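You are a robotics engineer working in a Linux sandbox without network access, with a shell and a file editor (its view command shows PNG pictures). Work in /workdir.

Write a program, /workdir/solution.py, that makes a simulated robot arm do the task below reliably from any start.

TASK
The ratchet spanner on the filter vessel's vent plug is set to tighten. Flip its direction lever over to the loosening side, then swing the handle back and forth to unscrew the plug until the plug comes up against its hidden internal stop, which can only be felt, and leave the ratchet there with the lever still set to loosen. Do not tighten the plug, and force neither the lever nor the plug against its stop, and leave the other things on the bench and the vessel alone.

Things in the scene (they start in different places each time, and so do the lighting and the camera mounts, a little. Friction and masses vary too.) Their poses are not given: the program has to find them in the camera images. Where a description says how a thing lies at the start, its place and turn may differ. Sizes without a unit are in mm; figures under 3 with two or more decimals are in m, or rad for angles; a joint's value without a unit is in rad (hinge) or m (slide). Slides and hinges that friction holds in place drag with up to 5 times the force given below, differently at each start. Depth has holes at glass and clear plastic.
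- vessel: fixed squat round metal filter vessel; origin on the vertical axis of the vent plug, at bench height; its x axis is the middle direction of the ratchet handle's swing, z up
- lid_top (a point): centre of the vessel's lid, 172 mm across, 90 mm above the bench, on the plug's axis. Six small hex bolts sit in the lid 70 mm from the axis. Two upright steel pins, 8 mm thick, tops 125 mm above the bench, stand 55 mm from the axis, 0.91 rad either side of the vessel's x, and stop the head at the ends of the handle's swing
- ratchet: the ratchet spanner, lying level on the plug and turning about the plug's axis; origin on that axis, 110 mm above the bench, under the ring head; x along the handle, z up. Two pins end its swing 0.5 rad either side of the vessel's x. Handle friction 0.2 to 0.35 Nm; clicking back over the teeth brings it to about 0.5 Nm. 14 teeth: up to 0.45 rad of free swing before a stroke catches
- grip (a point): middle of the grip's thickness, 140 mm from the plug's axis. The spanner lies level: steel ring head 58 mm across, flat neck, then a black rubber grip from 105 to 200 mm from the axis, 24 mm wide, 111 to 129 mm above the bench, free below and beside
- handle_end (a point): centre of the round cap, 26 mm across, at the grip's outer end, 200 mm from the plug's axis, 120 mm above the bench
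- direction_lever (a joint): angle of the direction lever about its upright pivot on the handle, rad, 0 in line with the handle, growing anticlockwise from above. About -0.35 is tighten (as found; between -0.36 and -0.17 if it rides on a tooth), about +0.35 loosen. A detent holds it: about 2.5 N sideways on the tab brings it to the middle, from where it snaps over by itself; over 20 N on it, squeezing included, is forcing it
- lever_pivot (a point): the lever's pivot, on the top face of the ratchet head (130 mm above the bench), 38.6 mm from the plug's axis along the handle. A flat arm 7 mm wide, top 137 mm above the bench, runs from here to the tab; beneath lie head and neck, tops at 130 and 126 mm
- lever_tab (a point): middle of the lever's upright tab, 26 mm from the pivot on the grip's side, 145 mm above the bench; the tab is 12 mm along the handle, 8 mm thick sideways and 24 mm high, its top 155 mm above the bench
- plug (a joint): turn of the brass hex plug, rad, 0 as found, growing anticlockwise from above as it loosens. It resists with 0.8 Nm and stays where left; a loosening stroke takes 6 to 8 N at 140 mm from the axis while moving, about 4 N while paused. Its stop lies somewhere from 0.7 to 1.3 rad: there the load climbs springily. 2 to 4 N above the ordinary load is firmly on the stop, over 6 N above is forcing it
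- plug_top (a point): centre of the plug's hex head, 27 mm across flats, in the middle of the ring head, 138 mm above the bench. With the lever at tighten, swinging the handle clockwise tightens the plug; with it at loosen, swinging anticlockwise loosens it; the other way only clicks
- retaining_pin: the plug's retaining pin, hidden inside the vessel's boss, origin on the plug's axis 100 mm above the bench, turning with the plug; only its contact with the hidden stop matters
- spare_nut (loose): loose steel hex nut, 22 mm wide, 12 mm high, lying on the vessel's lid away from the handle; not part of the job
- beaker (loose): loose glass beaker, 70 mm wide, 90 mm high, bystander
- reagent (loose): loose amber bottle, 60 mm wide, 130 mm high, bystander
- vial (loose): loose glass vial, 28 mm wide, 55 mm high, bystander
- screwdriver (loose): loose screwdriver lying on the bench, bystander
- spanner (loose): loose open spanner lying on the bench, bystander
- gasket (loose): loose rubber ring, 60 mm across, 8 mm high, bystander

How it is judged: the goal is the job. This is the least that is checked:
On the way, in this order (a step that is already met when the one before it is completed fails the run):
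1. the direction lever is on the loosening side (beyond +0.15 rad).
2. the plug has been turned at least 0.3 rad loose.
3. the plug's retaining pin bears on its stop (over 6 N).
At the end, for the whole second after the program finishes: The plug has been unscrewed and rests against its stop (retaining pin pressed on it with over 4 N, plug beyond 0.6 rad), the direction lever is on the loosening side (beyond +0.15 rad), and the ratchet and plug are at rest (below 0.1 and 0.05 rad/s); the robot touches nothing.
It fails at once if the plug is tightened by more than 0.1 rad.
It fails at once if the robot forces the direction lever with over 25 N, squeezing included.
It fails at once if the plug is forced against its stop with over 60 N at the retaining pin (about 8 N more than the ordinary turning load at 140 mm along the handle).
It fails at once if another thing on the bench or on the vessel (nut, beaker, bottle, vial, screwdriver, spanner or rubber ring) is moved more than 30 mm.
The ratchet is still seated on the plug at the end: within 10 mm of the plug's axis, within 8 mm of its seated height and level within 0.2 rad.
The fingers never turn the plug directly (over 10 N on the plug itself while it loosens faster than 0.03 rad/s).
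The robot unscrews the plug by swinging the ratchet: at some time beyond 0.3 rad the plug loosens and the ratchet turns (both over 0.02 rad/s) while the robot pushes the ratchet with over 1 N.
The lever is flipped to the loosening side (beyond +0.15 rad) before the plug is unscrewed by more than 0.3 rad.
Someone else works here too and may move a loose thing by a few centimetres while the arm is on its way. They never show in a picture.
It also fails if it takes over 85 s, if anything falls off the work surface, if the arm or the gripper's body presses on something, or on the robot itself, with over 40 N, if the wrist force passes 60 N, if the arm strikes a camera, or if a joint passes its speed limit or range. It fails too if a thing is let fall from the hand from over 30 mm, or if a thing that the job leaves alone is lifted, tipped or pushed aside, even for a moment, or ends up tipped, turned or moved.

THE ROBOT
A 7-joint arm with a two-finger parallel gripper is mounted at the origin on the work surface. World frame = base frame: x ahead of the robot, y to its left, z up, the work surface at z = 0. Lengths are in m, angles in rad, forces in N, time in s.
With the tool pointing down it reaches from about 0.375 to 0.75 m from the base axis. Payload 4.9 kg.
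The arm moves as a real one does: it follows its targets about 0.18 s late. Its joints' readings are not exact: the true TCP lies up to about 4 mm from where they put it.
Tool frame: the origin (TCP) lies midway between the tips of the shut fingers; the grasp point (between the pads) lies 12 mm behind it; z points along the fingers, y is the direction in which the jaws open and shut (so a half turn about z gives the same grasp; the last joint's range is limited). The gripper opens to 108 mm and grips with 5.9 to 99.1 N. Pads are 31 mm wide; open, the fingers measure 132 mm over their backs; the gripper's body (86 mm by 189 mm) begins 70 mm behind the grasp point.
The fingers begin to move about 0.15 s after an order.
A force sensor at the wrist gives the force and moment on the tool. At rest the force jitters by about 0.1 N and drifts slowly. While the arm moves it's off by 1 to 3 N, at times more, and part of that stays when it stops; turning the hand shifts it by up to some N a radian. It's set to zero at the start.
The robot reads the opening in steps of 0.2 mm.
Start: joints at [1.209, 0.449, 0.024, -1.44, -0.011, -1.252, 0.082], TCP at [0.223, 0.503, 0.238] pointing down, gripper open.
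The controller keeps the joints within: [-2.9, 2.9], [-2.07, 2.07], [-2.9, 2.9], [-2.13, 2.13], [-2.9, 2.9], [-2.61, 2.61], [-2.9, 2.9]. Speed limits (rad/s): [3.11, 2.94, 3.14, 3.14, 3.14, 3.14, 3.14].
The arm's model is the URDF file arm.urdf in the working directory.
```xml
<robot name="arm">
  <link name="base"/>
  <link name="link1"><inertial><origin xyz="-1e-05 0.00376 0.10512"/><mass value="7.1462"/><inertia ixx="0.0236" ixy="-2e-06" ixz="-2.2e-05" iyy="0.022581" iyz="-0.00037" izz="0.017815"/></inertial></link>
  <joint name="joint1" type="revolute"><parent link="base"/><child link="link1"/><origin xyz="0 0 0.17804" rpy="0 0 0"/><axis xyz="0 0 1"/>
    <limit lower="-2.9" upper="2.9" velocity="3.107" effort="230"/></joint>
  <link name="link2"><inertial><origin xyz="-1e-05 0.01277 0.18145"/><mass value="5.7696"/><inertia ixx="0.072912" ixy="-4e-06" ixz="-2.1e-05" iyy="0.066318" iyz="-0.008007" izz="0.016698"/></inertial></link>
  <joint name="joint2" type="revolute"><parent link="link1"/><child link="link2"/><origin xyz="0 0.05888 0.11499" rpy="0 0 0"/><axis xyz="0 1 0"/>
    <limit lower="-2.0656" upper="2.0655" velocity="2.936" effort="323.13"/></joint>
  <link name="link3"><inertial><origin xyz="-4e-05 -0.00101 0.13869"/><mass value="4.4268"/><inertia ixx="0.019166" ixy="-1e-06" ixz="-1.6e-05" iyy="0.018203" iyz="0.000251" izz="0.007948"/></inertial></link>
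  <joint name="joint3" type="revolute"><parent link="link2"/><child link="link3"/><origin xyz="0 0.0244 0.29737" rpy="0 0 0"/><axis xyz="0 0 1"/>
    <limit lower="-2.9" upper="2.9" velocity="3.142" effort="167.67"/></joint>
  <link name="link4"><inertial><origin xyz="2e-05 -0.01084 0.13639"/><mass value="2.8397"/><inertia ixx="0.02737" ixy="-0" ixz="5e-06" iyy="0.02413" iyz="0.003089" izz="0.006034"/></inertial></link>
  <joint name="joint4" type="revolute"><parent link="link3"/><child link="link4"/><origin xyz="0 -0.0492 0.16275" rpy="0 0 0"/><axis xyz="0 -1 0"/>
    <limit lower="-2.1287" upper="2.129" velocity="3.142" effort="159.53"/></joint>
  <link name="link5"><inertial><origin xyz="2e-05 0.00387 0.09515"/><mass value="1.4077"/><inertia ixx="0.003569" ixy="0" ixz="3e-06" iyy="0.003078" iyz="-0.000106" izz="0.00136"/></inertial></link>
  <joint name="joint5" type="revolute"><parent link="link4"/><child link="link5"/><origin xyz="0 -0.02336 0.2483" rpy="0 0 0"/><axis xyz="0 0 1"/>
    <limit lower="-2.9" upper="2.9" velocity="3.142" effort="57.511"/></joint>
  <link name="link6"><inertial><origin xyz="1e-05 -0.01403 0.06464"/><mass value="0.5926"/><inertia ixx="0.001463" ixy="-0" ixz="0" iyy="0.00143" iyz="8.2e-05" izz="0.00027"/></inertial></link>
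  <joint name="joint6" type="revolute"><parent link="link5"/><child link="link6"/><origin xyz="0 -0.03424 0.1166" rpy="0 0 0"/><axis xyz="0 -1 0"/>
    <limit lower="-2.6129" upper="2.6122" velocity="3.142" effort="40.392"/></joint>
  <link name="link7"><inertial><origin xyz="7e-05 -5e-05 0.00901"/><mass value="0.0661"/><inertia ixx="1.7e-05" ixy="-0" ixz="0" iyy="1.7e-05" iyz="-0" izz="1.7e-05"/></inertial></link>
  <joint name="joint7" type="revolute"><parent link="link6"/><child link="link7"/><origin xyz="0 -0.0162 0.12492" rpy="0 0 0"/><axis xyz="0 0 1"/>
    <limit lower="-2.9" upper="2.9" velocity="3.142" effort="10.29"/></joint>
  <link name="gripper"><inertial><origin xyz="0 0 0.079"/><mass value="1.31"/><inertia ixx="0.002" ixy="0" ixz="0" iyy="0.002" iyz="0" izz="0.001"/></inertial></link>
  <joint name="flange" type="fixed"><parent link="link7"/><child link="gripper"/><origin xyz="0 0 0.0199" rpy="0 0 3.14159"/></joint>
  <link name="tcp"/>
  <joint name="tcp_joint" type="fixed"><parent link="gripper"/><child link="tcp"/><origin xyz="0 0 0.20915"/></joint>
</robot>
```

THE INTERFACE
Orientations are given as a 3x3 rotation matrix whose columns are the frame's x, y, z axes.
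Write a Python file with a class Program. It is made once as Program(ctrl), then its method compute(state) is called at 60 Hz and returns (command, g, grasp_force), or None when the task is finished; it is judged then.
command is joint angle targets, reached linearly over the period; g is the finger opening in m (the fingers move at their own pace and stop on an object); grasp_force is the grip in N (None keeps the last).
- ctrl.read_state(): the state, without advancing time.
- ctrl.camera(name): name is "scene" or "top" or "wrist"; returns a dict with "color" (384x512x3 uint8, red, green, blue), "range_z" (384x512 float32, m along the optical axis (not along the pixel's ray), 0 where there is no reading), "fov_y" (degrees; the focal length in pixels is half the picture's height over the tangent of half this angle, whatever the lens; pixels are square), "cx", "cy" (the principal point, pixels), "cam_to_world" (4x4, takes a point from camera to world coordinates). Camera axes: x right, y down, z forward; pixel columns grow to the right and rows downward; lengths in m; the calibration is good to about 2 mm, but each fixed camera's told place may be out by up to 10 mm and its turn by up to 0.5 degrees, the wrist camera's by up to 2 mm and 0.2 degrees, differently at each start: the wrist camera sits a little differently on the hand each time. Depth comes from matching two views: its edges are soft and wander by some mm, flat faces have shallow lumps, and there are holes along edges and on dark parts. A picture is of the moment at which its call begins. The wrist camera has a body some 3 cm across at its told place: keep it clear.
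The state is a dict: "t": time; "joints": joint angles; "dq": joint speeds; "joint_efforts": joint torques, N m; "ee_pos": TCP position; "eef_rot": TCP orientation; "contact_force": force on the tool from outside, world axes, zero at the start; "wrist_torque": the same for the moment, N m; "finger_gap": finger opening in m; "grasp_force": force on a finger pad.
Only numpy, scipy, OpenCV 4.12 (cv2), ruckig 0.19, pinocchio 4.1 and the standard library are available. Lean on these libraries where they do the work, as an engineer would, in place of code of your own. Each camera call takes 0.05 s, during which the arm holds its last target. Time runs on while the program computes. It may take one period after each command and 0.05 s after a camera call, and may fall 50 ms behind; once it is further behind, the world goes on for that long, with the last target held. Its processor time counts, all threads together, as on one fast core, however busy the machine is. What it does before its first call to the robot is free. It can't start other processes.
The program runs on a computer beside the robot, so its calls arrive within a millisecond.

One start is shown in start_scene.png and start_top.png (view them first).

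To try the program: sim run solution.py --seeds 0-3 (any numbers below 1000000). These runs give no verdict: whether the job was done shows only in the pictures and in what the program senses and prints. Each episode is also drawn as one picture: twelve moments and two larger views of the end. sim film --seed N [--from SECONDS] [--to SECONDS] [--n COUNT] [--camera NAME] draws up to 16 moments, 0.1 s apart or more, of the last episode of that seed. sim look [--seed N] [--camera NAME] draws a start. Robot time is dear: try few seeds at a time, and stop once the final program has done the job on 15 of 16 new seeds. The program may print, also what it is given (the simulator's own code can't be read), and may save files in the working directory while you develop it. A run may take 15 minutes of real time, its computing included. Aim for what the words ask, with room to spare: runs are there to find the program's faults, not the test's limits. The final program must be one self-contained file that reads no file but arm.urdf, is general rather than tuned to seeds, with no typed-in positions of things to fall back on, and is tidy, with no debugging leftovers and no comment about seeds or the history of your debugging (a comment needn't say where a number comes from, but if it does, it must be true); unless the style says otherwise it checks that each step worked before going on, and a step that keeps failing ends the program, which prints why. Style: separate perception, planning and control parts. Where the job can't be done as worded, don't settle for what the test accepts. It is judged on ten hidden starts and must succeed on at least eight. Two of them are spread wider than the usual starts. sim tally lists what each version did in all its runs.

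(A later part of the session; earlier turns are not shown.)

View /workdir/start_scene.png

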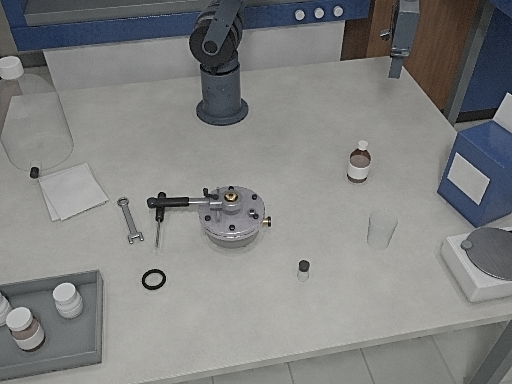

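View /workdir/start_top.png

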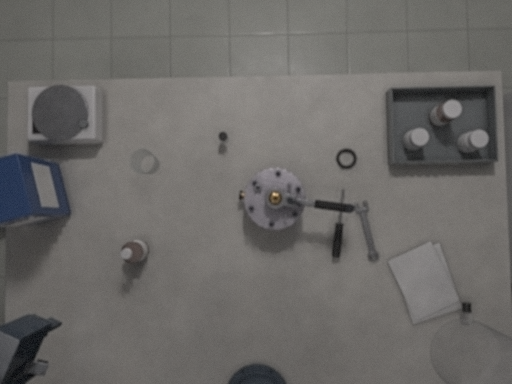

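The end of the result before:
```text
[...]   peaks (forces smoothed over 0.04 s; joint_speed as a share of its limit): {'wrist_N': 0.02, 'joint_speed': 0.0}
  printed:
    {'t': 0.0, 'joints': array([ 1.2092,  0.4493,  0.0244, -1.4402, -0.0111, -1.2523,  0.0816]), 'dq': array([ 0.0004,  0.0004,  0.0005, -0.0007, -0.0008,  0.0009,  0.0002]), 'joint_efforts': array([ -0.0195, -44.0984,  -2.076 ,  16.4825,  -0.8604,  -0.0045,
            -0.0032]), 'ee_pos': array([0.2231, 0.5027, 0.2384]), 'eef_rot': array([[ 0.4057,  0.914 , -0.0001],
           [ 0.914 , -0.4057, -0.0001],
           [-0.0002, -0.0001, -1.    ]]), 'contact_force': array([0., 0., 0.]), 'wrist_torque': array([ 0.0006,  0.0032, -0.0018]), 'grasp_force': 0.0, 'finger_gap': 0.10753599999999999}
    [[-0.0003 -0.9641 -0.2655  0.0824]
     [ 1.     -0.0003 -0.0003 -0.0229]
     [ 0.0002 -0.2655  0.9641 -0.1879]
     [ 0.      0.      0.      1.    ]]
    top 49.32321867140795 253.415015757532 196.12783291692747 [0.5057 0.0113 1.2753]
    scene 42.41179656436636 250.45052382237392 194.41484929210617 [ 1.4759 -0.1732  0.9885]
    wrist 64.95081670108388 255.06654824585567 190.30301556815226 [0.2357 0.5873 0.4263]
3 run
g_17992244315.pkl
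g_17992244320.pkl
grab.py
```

```bash
cd /workdir; cat > dev/v.py <<'E'
import pickle,glob,cv2,numpy as np
def cloud(c):
    z=c['range_z'];h,w=z.shape;f=h/2/np.tan(np.radians(c['fov_y'])/2)
    u,v=np.meshgrid(np.arange(w),np.arange(h))
    P=np.stack([(u-c['cx'])/f*z,(v-c['cy'])/f*z,z],-1);T=c['cam_to_world']
    return P@T[:3,:3].T+T[:3,3],z>0
def hm(c,lo=0,hi=.17):
    P,ok=cloud(c);im=cv2.applyColorMap(np.clip((P[...,2]-lo)/(hi-lo)*255,0,255).astype(np.uint8),cv2.COLORMAP_TURBO);im[~ok]=0;return im
if __name__=='__main__':
    rows=[]
    for f in sorted(glob.glob('dev/g_*.pkl')):
        d=pickle.load(open(f,'rb'))
        rows.append(np.hstack([hm(d[n]) for n in('top','scene')]+[hm(d['wrist'],.0,.35)]))
    cv2.imwrite('m.png',np.vstack(rows))
E
python dev/v.py
```

View /workdir/m.png

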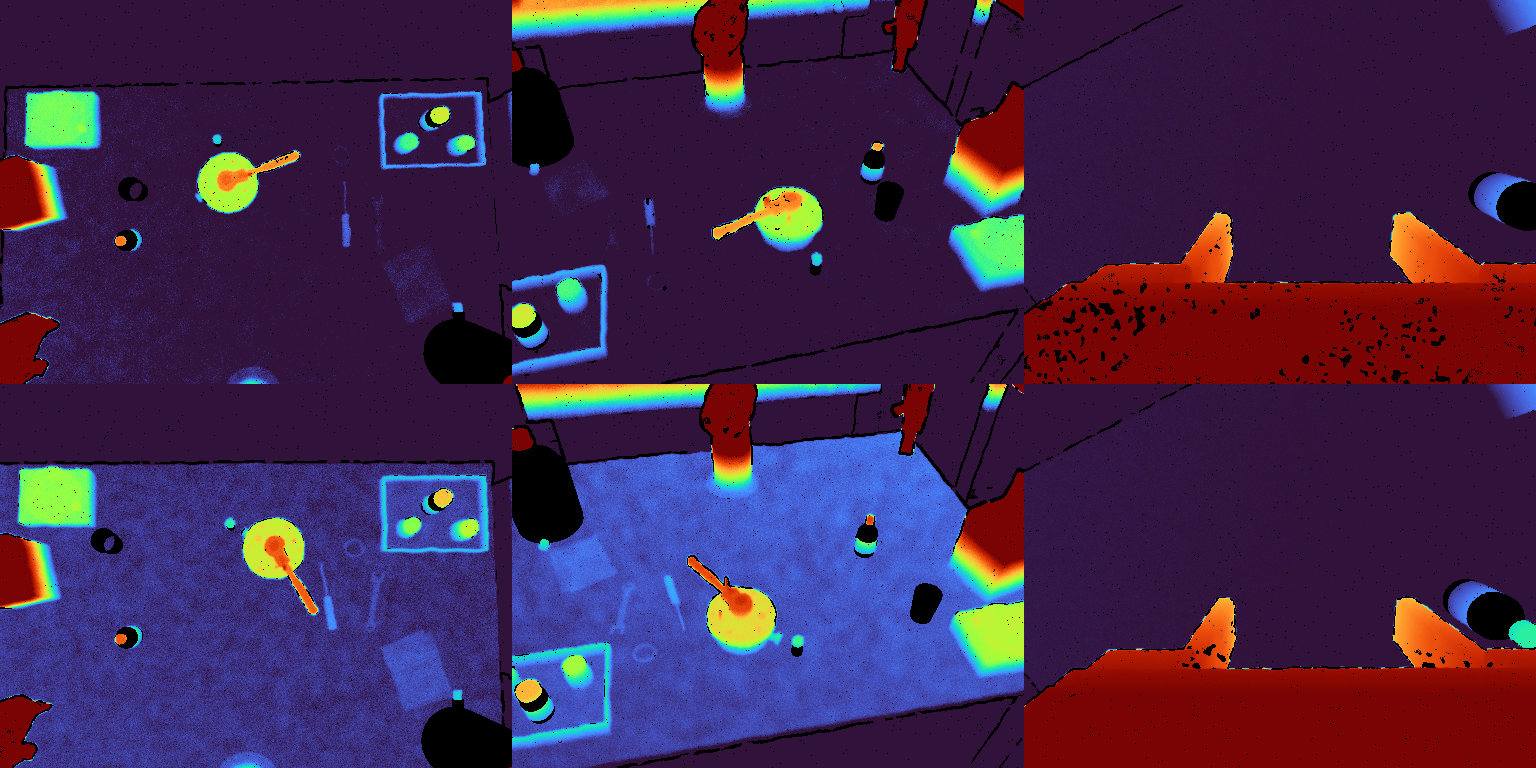

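```bash
cd /workdir; cat > dev/base.py <<'E'
import cv2, numpy as np, pinocchio as pin, pickle, os
from ruckig import InputParameter, Ruckig, Trajectory
DT=1/60
def wrap(a): return (a+np.pi)%(2*np.pi)-np.pi
def unit(a): return np.array([np.cos(a),np.sin(a)])
def cloud(c):
    z=c['range_z'];h,w=z.shape;f=h/2/np.tan(np.radians(c['fov_y'])/2)
    u,v=np.meshgrid(np.arange(w),np.arange(h))
    P=np.stack([(u-c['cx'])/f*z,(v-c['cy'])/f*z,z],-1);T=c['cam_to_world']
    return (P@T[:3,:3].T+T[:3,3])[z>0]
def coarse(c):
    P=cloud(c);P=P[(P[:,0]>.2)&(P[:,0]<.95)&(abs(P[:,1])<.55)]
    P[:,2]-=np.median(P[abs(P[:,2])<.03,2])
    res=.004;o=np.array([.2,-.55]);g=np.zeros((190,277),np.float32)
    ij=((P[(P[:,2]>.078)&(P[:,2]<.15),:2]-o)/res).astype(int);g[ij[:,0],ij[:,1]]=1
    r=np.hypot(*np.mgrid[-28:29,-28:29])*res
    a=(r<.086);b=(r>=.086)&(r<.11)
    s=cv2.filter2D(g,-1,(a/a.sum()-b/b.sum()).astype(np.float32),borderType=cv2.BORDER_CONSTANT)
    k=np.unravel_index(s.argmax(),s.shape);cen=o+(np.array(k)+.5)*res
    d=P[(P[:,2]>.108)&(P[:,2]<.145),:2]-cen;rr=np.hypot(*d.T);d=d[(rr>.095)&(rr<.21)]
    an=np.arange(-np.pi,np.pi,.02);al=d@unit(an);la=d@unit(an+np.pi/2)
    return cen,an[((al>0)&(abs(la)<.014)).sum(0).argmax()],s.max()
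class Arm:
    def __init__(s):
        s.m=pin.buildModelFromUrdf('arm.urdf');s.d=s.m.createData();s.f=s.m.getFrameId('tcp')
    def ik(s,pose,q,n=4):
        c,sn=np.cos(pose[3]),np.sin(pose[3]);R=np.array([[c,sn,0],[sn,-c,0],[0,0,-1.]])
        q=q.copy()
        for _ in range(n):
            J=pin.computeFrameJacobian(s.m,s.d,q,s.f,pin.LOCAL_WORLD_ALIGNED);pin.framesForwardKinematics(s.m,s.d,q);T=s.d.oMf[s.f]
            e=np.r_[pose[:3]-T.translation,pin.log3(R@T.rotation.T)]
            k=[0,1,3,4,5,6];q[k]+=np.linalg.solve(J[:,k],e)
        return q
class Base:
    def __init__(s,c):
        s.c=c;s.arm=Arm();s.gen=None;s.g=.108;s.gf=10;s.log=[];s.imgs=[];s.tag=''
    def compute(s,st):
        s.st=st
        if s.gen is None:
            s.q=st['joints'].copy();R=st['eef_rot'];s.pose=np.r_[st['ee_pos'],np.arctan2(R[1,0],R[0,0])];s.gen=s.run()
        s.log.append(dict(st,tag=s.tag,cmd=s.pose.copy()))
        try: next(s.gen)
        except StopIteration:
            pickle.dump((s.log,s.imgs),open('/workdir/dev/%s_%s.pkl'%(s.NAME,s.id),'wb'));return None
        s.q=s.arm.ik(s.pose,s.q)
        return s.q,s.g,s.gf
    def snap(s,n='wrist'):
        c=s.c.camera(n);s.imgs.append(dict(c,st=s.st));return c
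    def wait(s,T):
        for _ in range(int(T/DT)): yield
    def move(s,goal,v=.3,w=1.2):
        i=InputParameter(4);i.current_position=list(s.pose);i.target_position=list(goal)
        i.max_velocity=[v]*3+[w];i.max_acceleration=[.8]*3+[3];i.max_jerk=[5]*3+[20]
        tr=Trajectory(4);Ruckig(4).calculate(i,tr)
        for t in np.arange(DT,tr.duration+DT,DT):
            s.pose=np.array(tr.at_time(min(t,tr.duration))[0]);yield
E
cat dev/base.py > dev/survey.py; cat >> dev/survey.py <<'E'
class Program(Base):
    NAME='s'
    def run(s):
        cen,a,sc=coarse(s.snap('top'));print(cen,a,sc);s.id='%d_%d'%(cen[0]*1000,cen[1]*1000)
        yaw=wrap(a+np.pi)
        yield from s.move(np.r_[cen+.085*unit(a),.24,yaw]);yield from s.wait(.5);s.snap();print(s.q)
        yield from s.move(np.r_[cen+.065*unit(a),.18,yaw]);yield from s.wait(.5);s.snap()
        s.g=.04
        yield from s.move(np.r_[cen+.11*unit(a),.18,yaw]);yield from s.wait(.6);s.snap()
        s.g=0
        yield from s.wait(.8);s.snap()
E
sim run dev/survey.py --seeds 0-3
cat > dev/v2.py <<'E'
import sys;sys.path.insert(0,'dev')
from v import *
for k,f in enumerate(sorted(glob.glob('dev/s_*.pkl'))):
    log,im=pickle.load(open(f,'rb'))
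    cv2.imwrite(f'm{k}.png',np.vstack([np.hstack([c['color'][...,::-1] for c in im[1:]]),np.hstack([hm(c,.08,.165) for c in im[1:]])]))
E
python dev/v2.py
```

View /workdir/m0.png

View /workdir/m3.png

```text
seed 0: ran (7.93 s)
  peaks (forces smoothed over 0.04 s; joint_speed as a share of its limit): {'wrist_N': 1.33, 'joint_speed': 0.24}
  printed:
    [ 0.678 -0.076] -2.6215926535897927 0.91637224
    [-0.14221805  0.59096575  0.02435618 -1.20147281 -0.01390923 -1.34931207
     -0.63893297]
seed 1: ran (7.58 s)
  peaks (forces smoothed over 0.04 s; joint_speed as a share of its limit): {'wrist_N': 1.45, 'joint_speed': 0.36}
  printed:
    [0.622 0.072] -1.2415926535897914 0.9168877
    [ 0.03619985  0.6711641   0.02434891 -1.06019855 -0.01533854 -1.41039292
     -1.84227845]
seed 2: ran (7.37 s)
  peaks (forces smoothed over 0.04 s; joint_speed as a share of its limit): {'wrist_N': 1.45, 'joint_speed': 0.25}
  printed:
    [0.65  0.124] -2.121592653589792 0.90195906
    [ 0.13649603  0.57286462  0.02435226 -1.23252549 -0.01357025 -1.33635842
     -0.85988316]
seed 3: ran (7.6 s)
  peaks (forces smoothed over 0.04 s; joint_speed as a share of its limit): {'wrist_N': 1.17, 'joint_speed': 0.31}
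  printed:
    [0.454 0.076] -1.6415926535897918 0.8997292
    [ 0.04946311  0.24021592  0.02434706 -1.74094187 -0.00631613 -1.16051065
     -1.42436665]
seed 0 drawn, picture: /workdir/pics/film_7_0.png
seed 1 drawn, picture: /workdir/pics/film_7_1.png
seed 2 drawn, picture: /workdir/pics/film_7_2.png
seed 3 drawn, picture: /workdir/pics/film_7_3.png
4 run
```

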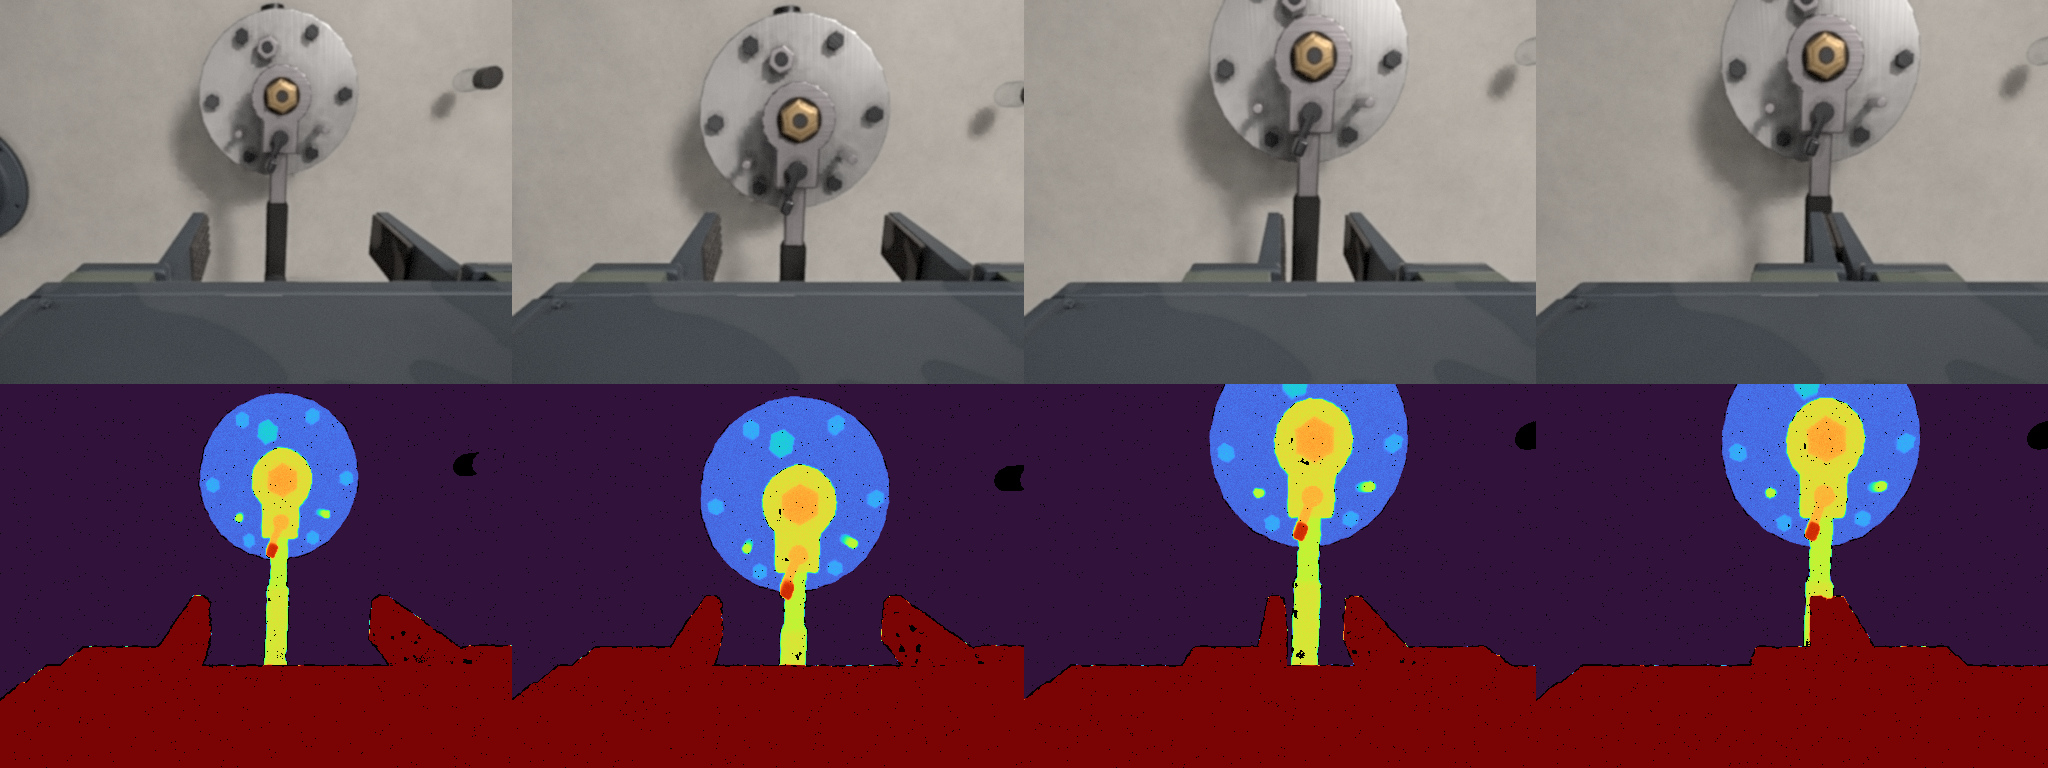

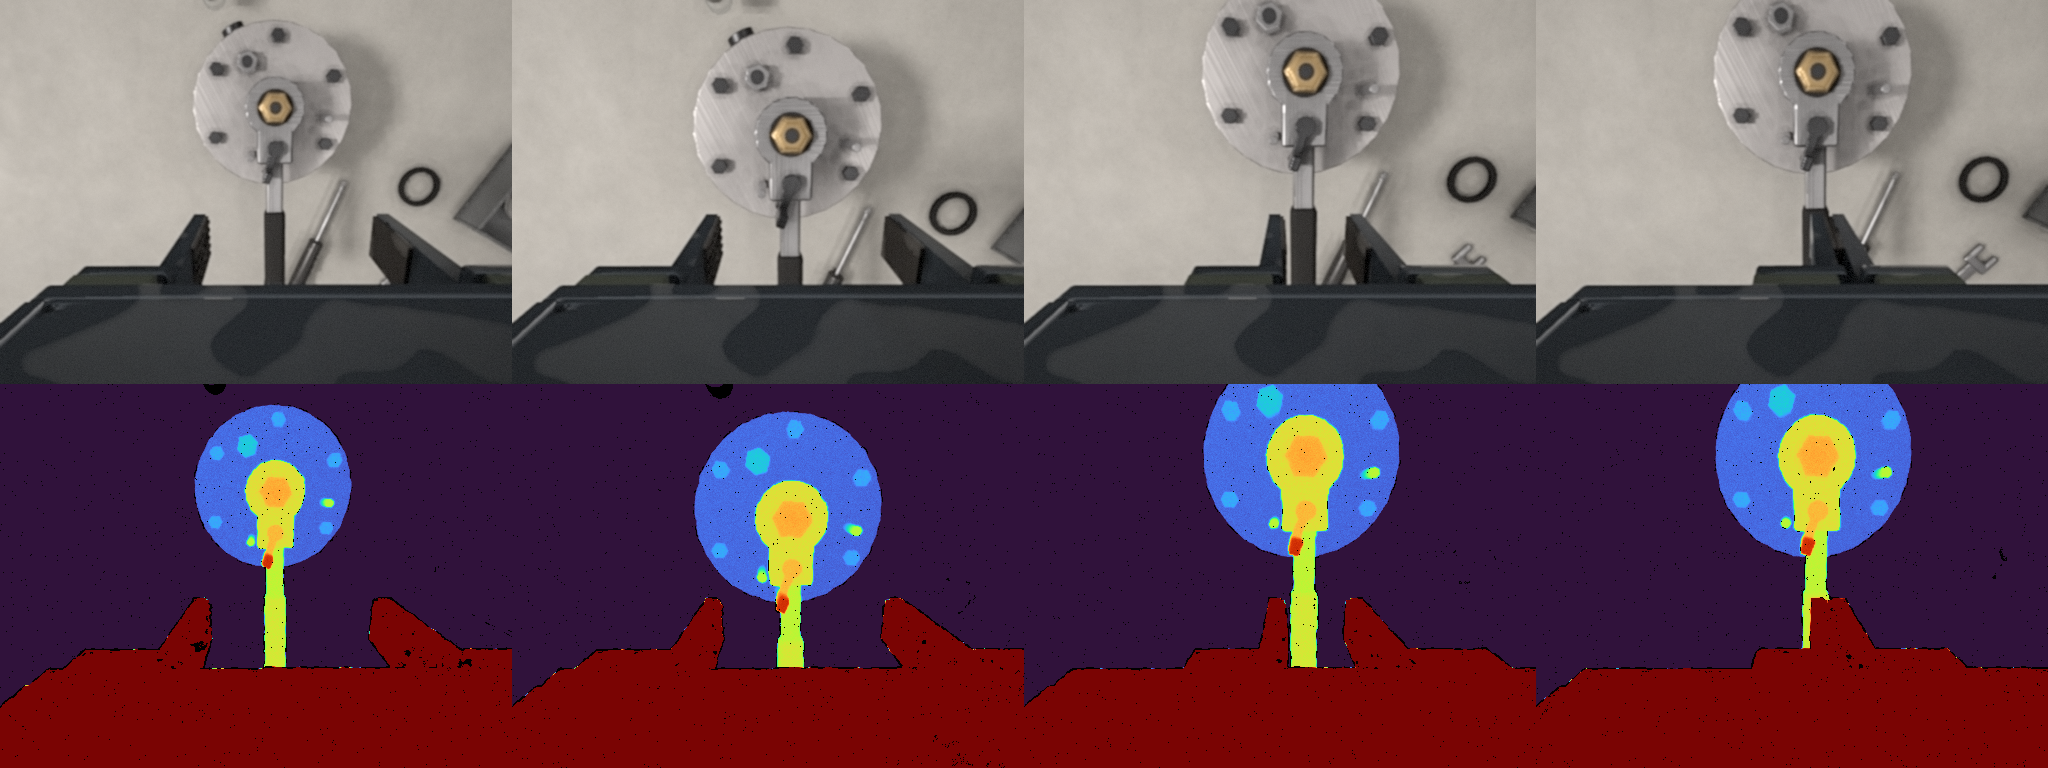

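```bash
cd /workdir; cat > dev/fine.py <<'E'
def rot2(p,a): return np.stack([p@unit(a),p@unit(a+np.pi/2)],-1)
def blob(xy,res=.001):
    o=xy.min(0)-3*res;ij=np.round((xy-o)/res).astype(int);g=np.zeros(ij.max(0)+4,np.uint8);g[ij[:,0],ij[:,1]]=1
    g=cv2.morphologyEx(g,cv2.MORPH_CLOSE,np.ones((3,3),np.uint8));g=cv2.morphologyEx(g,cv2.MORPH_OPEN,np.ones((3,3),np.uint8))
    n,l,st,_=cv2.connectedComponentsWithStats(g);k=1+st[1:,4].argmax()
    p=xy[l[ij[:,0],ij[:,1]]==k];m=p.mean(0)
    h=cv2.convexHull(((p-m)*1e3).astype(np.float32));M=cv2.moments(h)
    return m+np.array([M['m10'],M['m01']])/M['m00']*1e-3,m+h[:,0]*1e-3,M['m00']
def fine(c,cen,a):
    P=cloud(c);r=np.hypot(*(P[:,:2]-cen).T);P=P[(r<.2)&(P[:,2]>.07)&(P[:,2]<.175)];r=np.hypot(*(P[:,:2]-cen).T)
    dz=np.median(P[(r<.08)&(abs(P[:,2]-.09)<.012),2])-.09;z=P[:,2]-dz
    cen,h,area=blob(P[(r<.035)&(z>.134)&(z<.143),:2])
    an=np.arange(0,2*np.pi,np.pi/60);sup=((h-cen)@unit(an)).max(0);hx=(sup*np.exp(6j*an)).mean()
    d=P[:,:2]-cen;r=np.hypot(*d.T)
    for _ in range(2):
        l=rot2(d,a);m=(z>.119)&(z<.134)&(abs(l[:,1])<.035)
        es=[]
        for x in np.arange(.08,.15,.01):
            y=l[m&(abs(l[:,0]-x-.005)<.005),1]
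            if len(y)>40:
                lo,hi=np.percentile(y,[2,98]);es.append((lo+hi)/2/(x+.005))
        a+=np.median(es)
    l=rot2(d,a)
    t,_,ta=blob(l[(z>.149)&(z<.16)&(abs(l[:,0]-.064)<.014)&(abs(l[:,1])<.02)])
    pm=(abs(r-.055)<.007)&(z>.118)&(z<.129)&(abs(l[:,1])>.018);pa=np.arctan2(l[pm,1],l[pm,0])
    p1,p2=np.median(pa[pa>0]),np.median(pa[pa<0])
    return dict(cen=cen,dz=dz,area=area,hex=np.angle(hx)/6,hm=abs(hx)*1e3,a=a,tab=t*1e3,lever=np.arctan2(t[1],t[0]-.0386),mid=a+(p1+p2)/2,half=(p1-p2)/2,n=np.array([(pa>0).sum(),(pa<0).sum()]))
E
cat dev/base.py dev/fine.py > dev/t.py; cat >> dev/t.py <<'E'
import glob
for f in sorted(glob.glob('dev/s_*.pkl')):
    log,im=pickle.load(open(f,'rb'));cen,a,_=coarse(im[0]);print(f)
    for c in im[1:4]:
        print({k:np.round(v,4).tolist() for k,v in fine(c,cen,a).items()})
    for c in im[1:4]:
        st=c['st'];L=(cloud(c)-st['ee_pos'])@st['eef_rot'];m=(L[:,2]>-.025)&(L[:,2]<.01)&(abs(L[:,0])<.025)&(abs(L[:,1])<.08);L=L[m]*1e3
        print('  ',st['finger_gap']*500,[np.round([np.percentile(abs(Q[:,1]),[3,97]),np.percentile(Q[:,0],[1,99]),np.percentile(Q[:,2],[1,99])],1).tolist() for Q in (L[L[:,1]>0],L[L[:,1]<0])])
E
python dev/t.py
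```

```text
dev/s_454_75.pkl
{'cen': [0.4563, 0.0837], 'dz': 0.0012, 'area': 593.0966, 'hex': 0.4876, 'hm': 0.3319, 'a': -1.6538, 'tab': [62.7453, -8.6737], 'lever': -0.3449, 'mid': -1.6016, 'half': 0.9089, 'n': [55, 45]}
{'cen': [0.4564, 0.0836], 'dz': 0.001, 'area': 618.9774, 'hex': 0.4952, 'hm': 0.2955, 'a': -1.6549, 'tab': [62.2509, -8.6768], 'lever': -0.3516, 'mid': -1.5968, 'half': 0.9118, 'n': [85, 60]}
{'cen': [0.4566, 0.0837], 'dz': 0.0011, 'area': 620.2873, 'hex': 0.5038, 'hm': 0.36, 'a': -1.6558, 'tab': [62.8982, -8.8711], 'lever': -0.3501, 'mid': -1.5923, 'half': 0.8942, 'n': [108, 72]}
   53.767999999999994 [[[53.5, 64.0], [-16.0, 16.5], [-24.7, 8.6]], [[52.9, 65.0], [-15.8, 16.7], [-24.6, 7.7]]]
   53.767999999999994 [[[53.7, 63.7], [-18.5, 16.7], [-24.8, 7.8]], [[53.0, 64.6], [-15.9, 16.6], [-24.8, 8.1]]]
   20.022 [[[20.0, 31.1], [-19.1, 16.5], [-24.8, 6.1]], [[19.2, 31.5], [-12.9, 16.8], [-24.8, 7.9]]]
dev/s_622_71.pkl
{'cen': [0.6286, 0.0611], 'dz': 0.0007, 'area': 592.993, 'hex': -0.1109, 'hm': 0.2552, 'a': -1.2325, 'tab': [62.5465, -8.5797], 'lever': -0.344, 'mid': -1.1872, 'half': 0.904, 'n': [53, 45]}
{'cen': [0.6288, 0.061], 'dz': 0.0006, 'area': 623.2127, 'hex': -0.1396, 'hm': 0.3483, 'a': -1.2349, 'tab': [62.6645, -8.8531], 'lever': -0.3525, 'mid': -1.1905, 'half': 0.9207, 'n': [77, 65]}
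{'cen': [0.6289, 0.0613], 'dz': 0.0007, 'area': 627.3525, 'hex': -0.1461, 'hm': 0.3385, 'a': -1.2373, 'tab': [62.9909, -8.7756], 'lever': -0.3454, 'mid': -1.1966, 'half': 0.9034, 'n': [103, 70]}
   53.767999999999994 [[[52.1, 63.5], [-17.0, 15.5], [-24.9, 7.1]], [[54.4, 65.9], [-17.9, 15.6], [-24.8, 6.9]]]
   53.767999999999994 [[[52.2, 62.6], [-16.3, 15.6], [-24.7, 6.4]], [[54.4, 65.8], [-19.7, 15.4], [-24.9, 4.4]]]
   20.022 [[[18.6, 32.6], [-21.8, 15.6], [-24.8, 8.1]], [[20.4, 32.5], [-7.4, 15.8], [-24.7, 5.3]]]
dev/s_650_124.pkl
{'cen': [0.6431, 0.1243], 'dz': -0.0008, 'area': 610.9446, 'hex': 0.3323, 'hm': 0.2485, 'a': -2.1188, 'tab': [63.408, -6.2777], 'lever': -0.2478, 'mid': -1.795, 'half': 0.9167, 'n': [57, 39]}
{'cen': [0.6429, 0.1242], 'dz': -0.0007, 'area': 627.2768, 'hex': 0.3391, 'hm': 0.3293, 'a': -2.1214, 'tab': [63.9237, -5.9845], 'lever': -0.2321, 'mid': -1.7833, 'half': 0.9122, 'n': [86, 71]}
{'cen': [0.643, 0.1243], 'dz': -0.0006, 'area': 624.978, 'hex': 0.3026, 'hm': 0.2882, 'a': -2.1191, 'tab': [64.3037, -6.4157], 'lever': -0.2446, 'mid': -1.7832, 'half': 0.9046, 'n': [99, 68]}
   53.767999999999994 [[[54.1, 64.8], [-20.5, 14.5], [-24.8, 7.5]], [[52.9, 63.8], [-20.7, 14.6], [-24.8, 8.4]]]
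   53.767999999999994 [[[54.2, 64.5], [-18.5, 14.4], [-24.8, 3.2]], [[52.9, 65.7], [-18.0, 14.7], [-24.8, 7.1]]]
   20.022 [[[20.5, 32.4], [-19.0, 14.7], [-24.7, 8.4]], [[18.9, 31.1], [-1.4, 14.8], [-24.9, 9.7]]]
dev/s_678_-76.pkl
{'cen': [0.6731, -0.0739], 'dz': 0.0007, 'area': 613.6512, 'hex': -0.0685, 'hm': 0.2702, 'a': -2.6051, 'tab': [62.2437, -8.1371], 'lever': -0.3315, 'mid': -2.1572, 'half': 0.9212, 'n': [60, 44]}
{'cen': [0.6733, -0.0742], 'dz': 0.0007, 'area': 625.0873, 'hex': -0.0621, 'hm': 0.3002, 'a': -2.6082, 'tab': [62.6571, -8.0311], 'lever': -0.3222, 'mid': -2.1564, 'half': 0.9159, 'n': [89, 72]}
{'cen': [0.6735, -0.074], 'dz': 0.0007, 'area': 625.4511, 'hex': -0.0582, 'hm': 0.2862, 'a': -2.6053, 'tab': [62.5232, -8.1723], 'lever': -0.3292, 'mid': -2.1637, 'half': 0.9039, 'n': [108, 68]}
   53.767999999999994 [[[54.1, 65.3], [-16.8, 15.4], [-24.9, 8.5]], [[52.7, 65.0], [-17.9, 15.0], [-24.9, 6.0]]]
   53.767999999999994 [[[54.2, 65.1], [-17.4, 15.4], [-24.8, 6.4]], [[52.5, 65.5], [-19.0, 15.1], [-24.8, 6.9]]]
   20.022 [[[20.3, 33.2], [-18.7, 15.5], [-24.8, 8.7]], [[18.2, 31.3], [-16.1, 15.3], [-24.8, 8.6]]]
```

```bash
cd /workdir; cat dev/base.py dev/fine.py > dev/e1.py; cat >> dev/e1.py <<'E'
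class Program(Base):
    NAME='e'
    def P(s,a,r,lat,z,skew=0): return np.r_[s.cen+r*unit(a)+lat*unit(a+np.pi/2),z+s.dz,s.y0+a+skew]
    def look(s,a):
        f=fine(s.snap(),s.cen,a);print(round(s.st['t'],1),s.tag,{k:np.round(v,4).tolist() for k,v in f.items()});return f
    def arc(s,a0,a1,w,z,lim):
        n=int(abs(a1-a0)/w*60)
        for k in range(n):
            s.a=a0+(a1-a0)*(k+1)/n;s.pose=s.P(s.a,.135,0,z,.06);yield
            F=(s.st['contact_force']-s.F0)[:2]@unit(s.a+np.pi/2)
            if abs(F)>lim: print('limit',s.a-s.mid);return True
    def run(s):
        cen,a,sc=coarse(s.snap('top'));s.id='%d_%d'%(cen[0]*1000,cen[1]*1000);s.cen=cen;s.dz=0
        s.y0=wrap(a+np.pi)-a;s.g=.04;s.gf=40
        yield from s.move(s.P(a,.08,0,.24));yield from s.move(s.P(a,.08,0,.185));yield from s.wait(.5)
        f=s.look(a);s.cen=f['cen'];s.dz=f['dz'];a=f['a'];s.mid=f['mid']
        yield from s.move(s.P(a,.064,-.005,.17));yield from s.move(s.P(a,.064,-.005,.143),.06);yield from s.wait(.5)
        s.tag='lever'
        yield from s.move(s.P(a,.064,.019,.143),.012);yield from s.wait(.6)
        s.tag='up'
        yield from s.move(s.P(a,.064,.009,.143),.05);yield from s.move(s.P(a,.064,.009,.185),.1);yield from s.move(s.P(a,.08,0,.185));yield from s.wait(.5)
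        f=s.look(a);a=f['a']
        if f['lever']<.15: return
        s.g=.032
        yield from s.move(s.P(a,.135,0,.185));yield from s.wait(.3);s.F0=s.st['contact_force'];s.tag='airb'
        yield from s.arc(a,s.mid-.43,.4,.17,99);yield from s.wait(.5);s.tag='airf'
        yield from s.arc(s.a,s.mid+.45,.2,.17,99);yield from s.wait(.5);s.tag='airb'
        yield from s.arc(s.a,a,.4,.17,99);s.tag='down'
        yield from s.move(s.P(a,.135,0,.109,.06),.06);yield from s.wait(.5);s.F0=s.st['contact_force'];s.look(a)
        for k in range(4):
            s.tag='b%d'%k
            yield from s.arc(s.a,s.mid-.45,.4,.109,9);yield from s.wait(.6);s.look(s.a)
            s.tag='f%d'%k
            r=yield from s.arc(s.a,s.mid+.45,.15,.109,11);yield from s.wait(1);s.look(s.a)
            if r: break
        s.tag='rel'
        yield from s.arc(s.a,s.a-.05,.1,.109,19);yield from s.wait(1);s.look(s.a)
        yield from s.move(s.P(s.a,.135,0,.185,.06),.06);yield from s.wait(1);s.look(s.a)
E
sim run dev/e1.py --seeds 2-3
cat > dev/plot.py <<'E'
import cv2,numpy as np
def plot(t,series,W=1800,H=330,tags=None,title=''):
    im=np.full((H,W,3),255,np.uint8);al=np.concatenate([np.asarray(v) for v in series.values()]);lo,hi=np.nanmin(al),np.nanmax(al);hi+=1e-9
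    X=lambda x:(45+(x-t[0])/(t[-1]-t[0])*(W-55));Y=lambda y:(H-18-(y-lo)/(hi-lo)*(H-36))
    st=10**np.floor(np.log10((hi-lo)/2));st*=2 if (hi-lo)/st>12 else 1
    for y in np.arange(np.ceil(lo/st)*st,hi,st):
        cv2.line(im,(45,int(Y(y))),(W,int(Y(y))),(220,)*3);cv2.putText(im,'%.3g'%round(y,6),(0,int(Y(y))+4),0,.4,(0,0,0))
    for x in range(int(t[0])+1,int(t[-1])+1,2): cv2.putText(im,str(x),(int(X(x))-6,H-3),0,.4,(0,0,0))
    if tags:
        for i in range(1,len(t)):
            if tags[i]!=tags[i-1]: cv2.line(im,(int(X(t[i])),0),(int(X(t[i])),H),(170,)*3);cv2.putText(im,tags[i],(int(X(t[i]))+2,26),0,.4,(0,0,0))
    for k,(n,v) in enumerate(series.items()):
        c=[(0,0,220),(0,150,0),(220,0,0),(0,0,0),(200,0,200)][k];cv2.polylines(im,[np.c_[X(t),Y(np.nan_to_num(v))].astype(np.int32)],False,c,1,cv2.LINE_AA);cv2.putText(im,n,(60+120*k,12),0,.5,c)
    cv2.putText(im,title,(W-300,12),0,.5,(0,0,0))
    return im
E
cat > dev/p1.py <<'E'
import sys,glob,pickle;sys.path.insert(0,'dev')
from plot import *
for k,f in enumerate(sorted(glob.glob('dev/e_*.pkl'))):
    log,_=pickle.load(open(f,'rb'));log=log[300:];A=lambda n:np.array([l[n] for l in log]);t=A('t');R=A('eef_rot');tags=[l['tag'] for l in log]
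    F=np.einsum('nij,ni->nj',R,A('contact_force'));M=np.einsum('nij,ni->nj',R,A('wrist_torque'))
    cv2.imwrite(f'm{k}.png',np.vstack([plot(t,dict(Fx=F[:,0],Fy=F[:,1],Fz=F[:,2],pad=A('grasp_force')),H=500,tags=tags,title=f),plot(t,dict(Mx=M[:,0],My=M[:,1],Mz=M[:,2]),H=400,tags=tags),plot(t,dict(yaw=np.unwrap(np.arctan2(R[:,1,0],R[:,0,0]))),H=160),plot(t,dict(gap=A('finger_gap')*1e3),H=160)]))
E
python dev/p1.py
```

View /workdir/m0.png

View /workdir/m1.png

```text
seed 2: ran (10.87 s)
  peaks (forces smoothed over 0.04 s; joint_speed as a share of its limit): {'wrist_N': 2.0, 'joint_speed': 0.25}
  printed:
    3.3  {'cen': [0.643, 0.1243], 'dz': -0.0007, 'area': 630.166, 'hex': 0.3486, 'hm': 0.3302, 'a': -2.1148, 'tab': [63.5442, -6.3245], 'lever': -0.2483, 'mid': -1.7834, 'half': 0.912, 'n': [89, 70]}
    9.5 up {'cen': [0.6427, 0.124], 'dz': -0.0007, 'area': 628.3601, 'hex': 0.3035, 'hm': 0.3123, 'a': -1.9713, 'tab': [63.9356, -5.2003], 'lever': -0.2024, 'mid': -1.7819, 'half': 0.9183, 'n': [96, 67]}
seed 3: ran (11.42 s)
  peaks (forces smoothed over 0.04 s; joint_speed as a share of its limit): {'wrist_N': 2.39, 'joint_speed': 0.3}
  printed:
    3.5  {'cen': [0.4563, 0.0836], 'dz': 0.0011, 'area': 610.8228, 'hex': 0.4941, 'hm': 0.3293, 'a': -1.6536, 'tab': [62.7375, -8.584], 'lever': -0.3417, 'mid': -1.5939, 'half': 0.9078, 'n': [85, 68]}
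    10.1 up {'cen': [0.4567, 0.0834], 'dz': 0.0011, 'area': 622.4716, 'hex': 0.5144, 'hm': 0.3022, 'a': -1.5042, 'tab': [63.7084, -6.5885], 'lever': -0.2566, 'mid': -1.598, 'half': 0.9067, 'n': [77, 69]}
seed 2 drawn, picture: /workdir/pics/film_9_2.png
seed 3 drawn, picture: /workdir/pics/film_9_3.png
2 run
```

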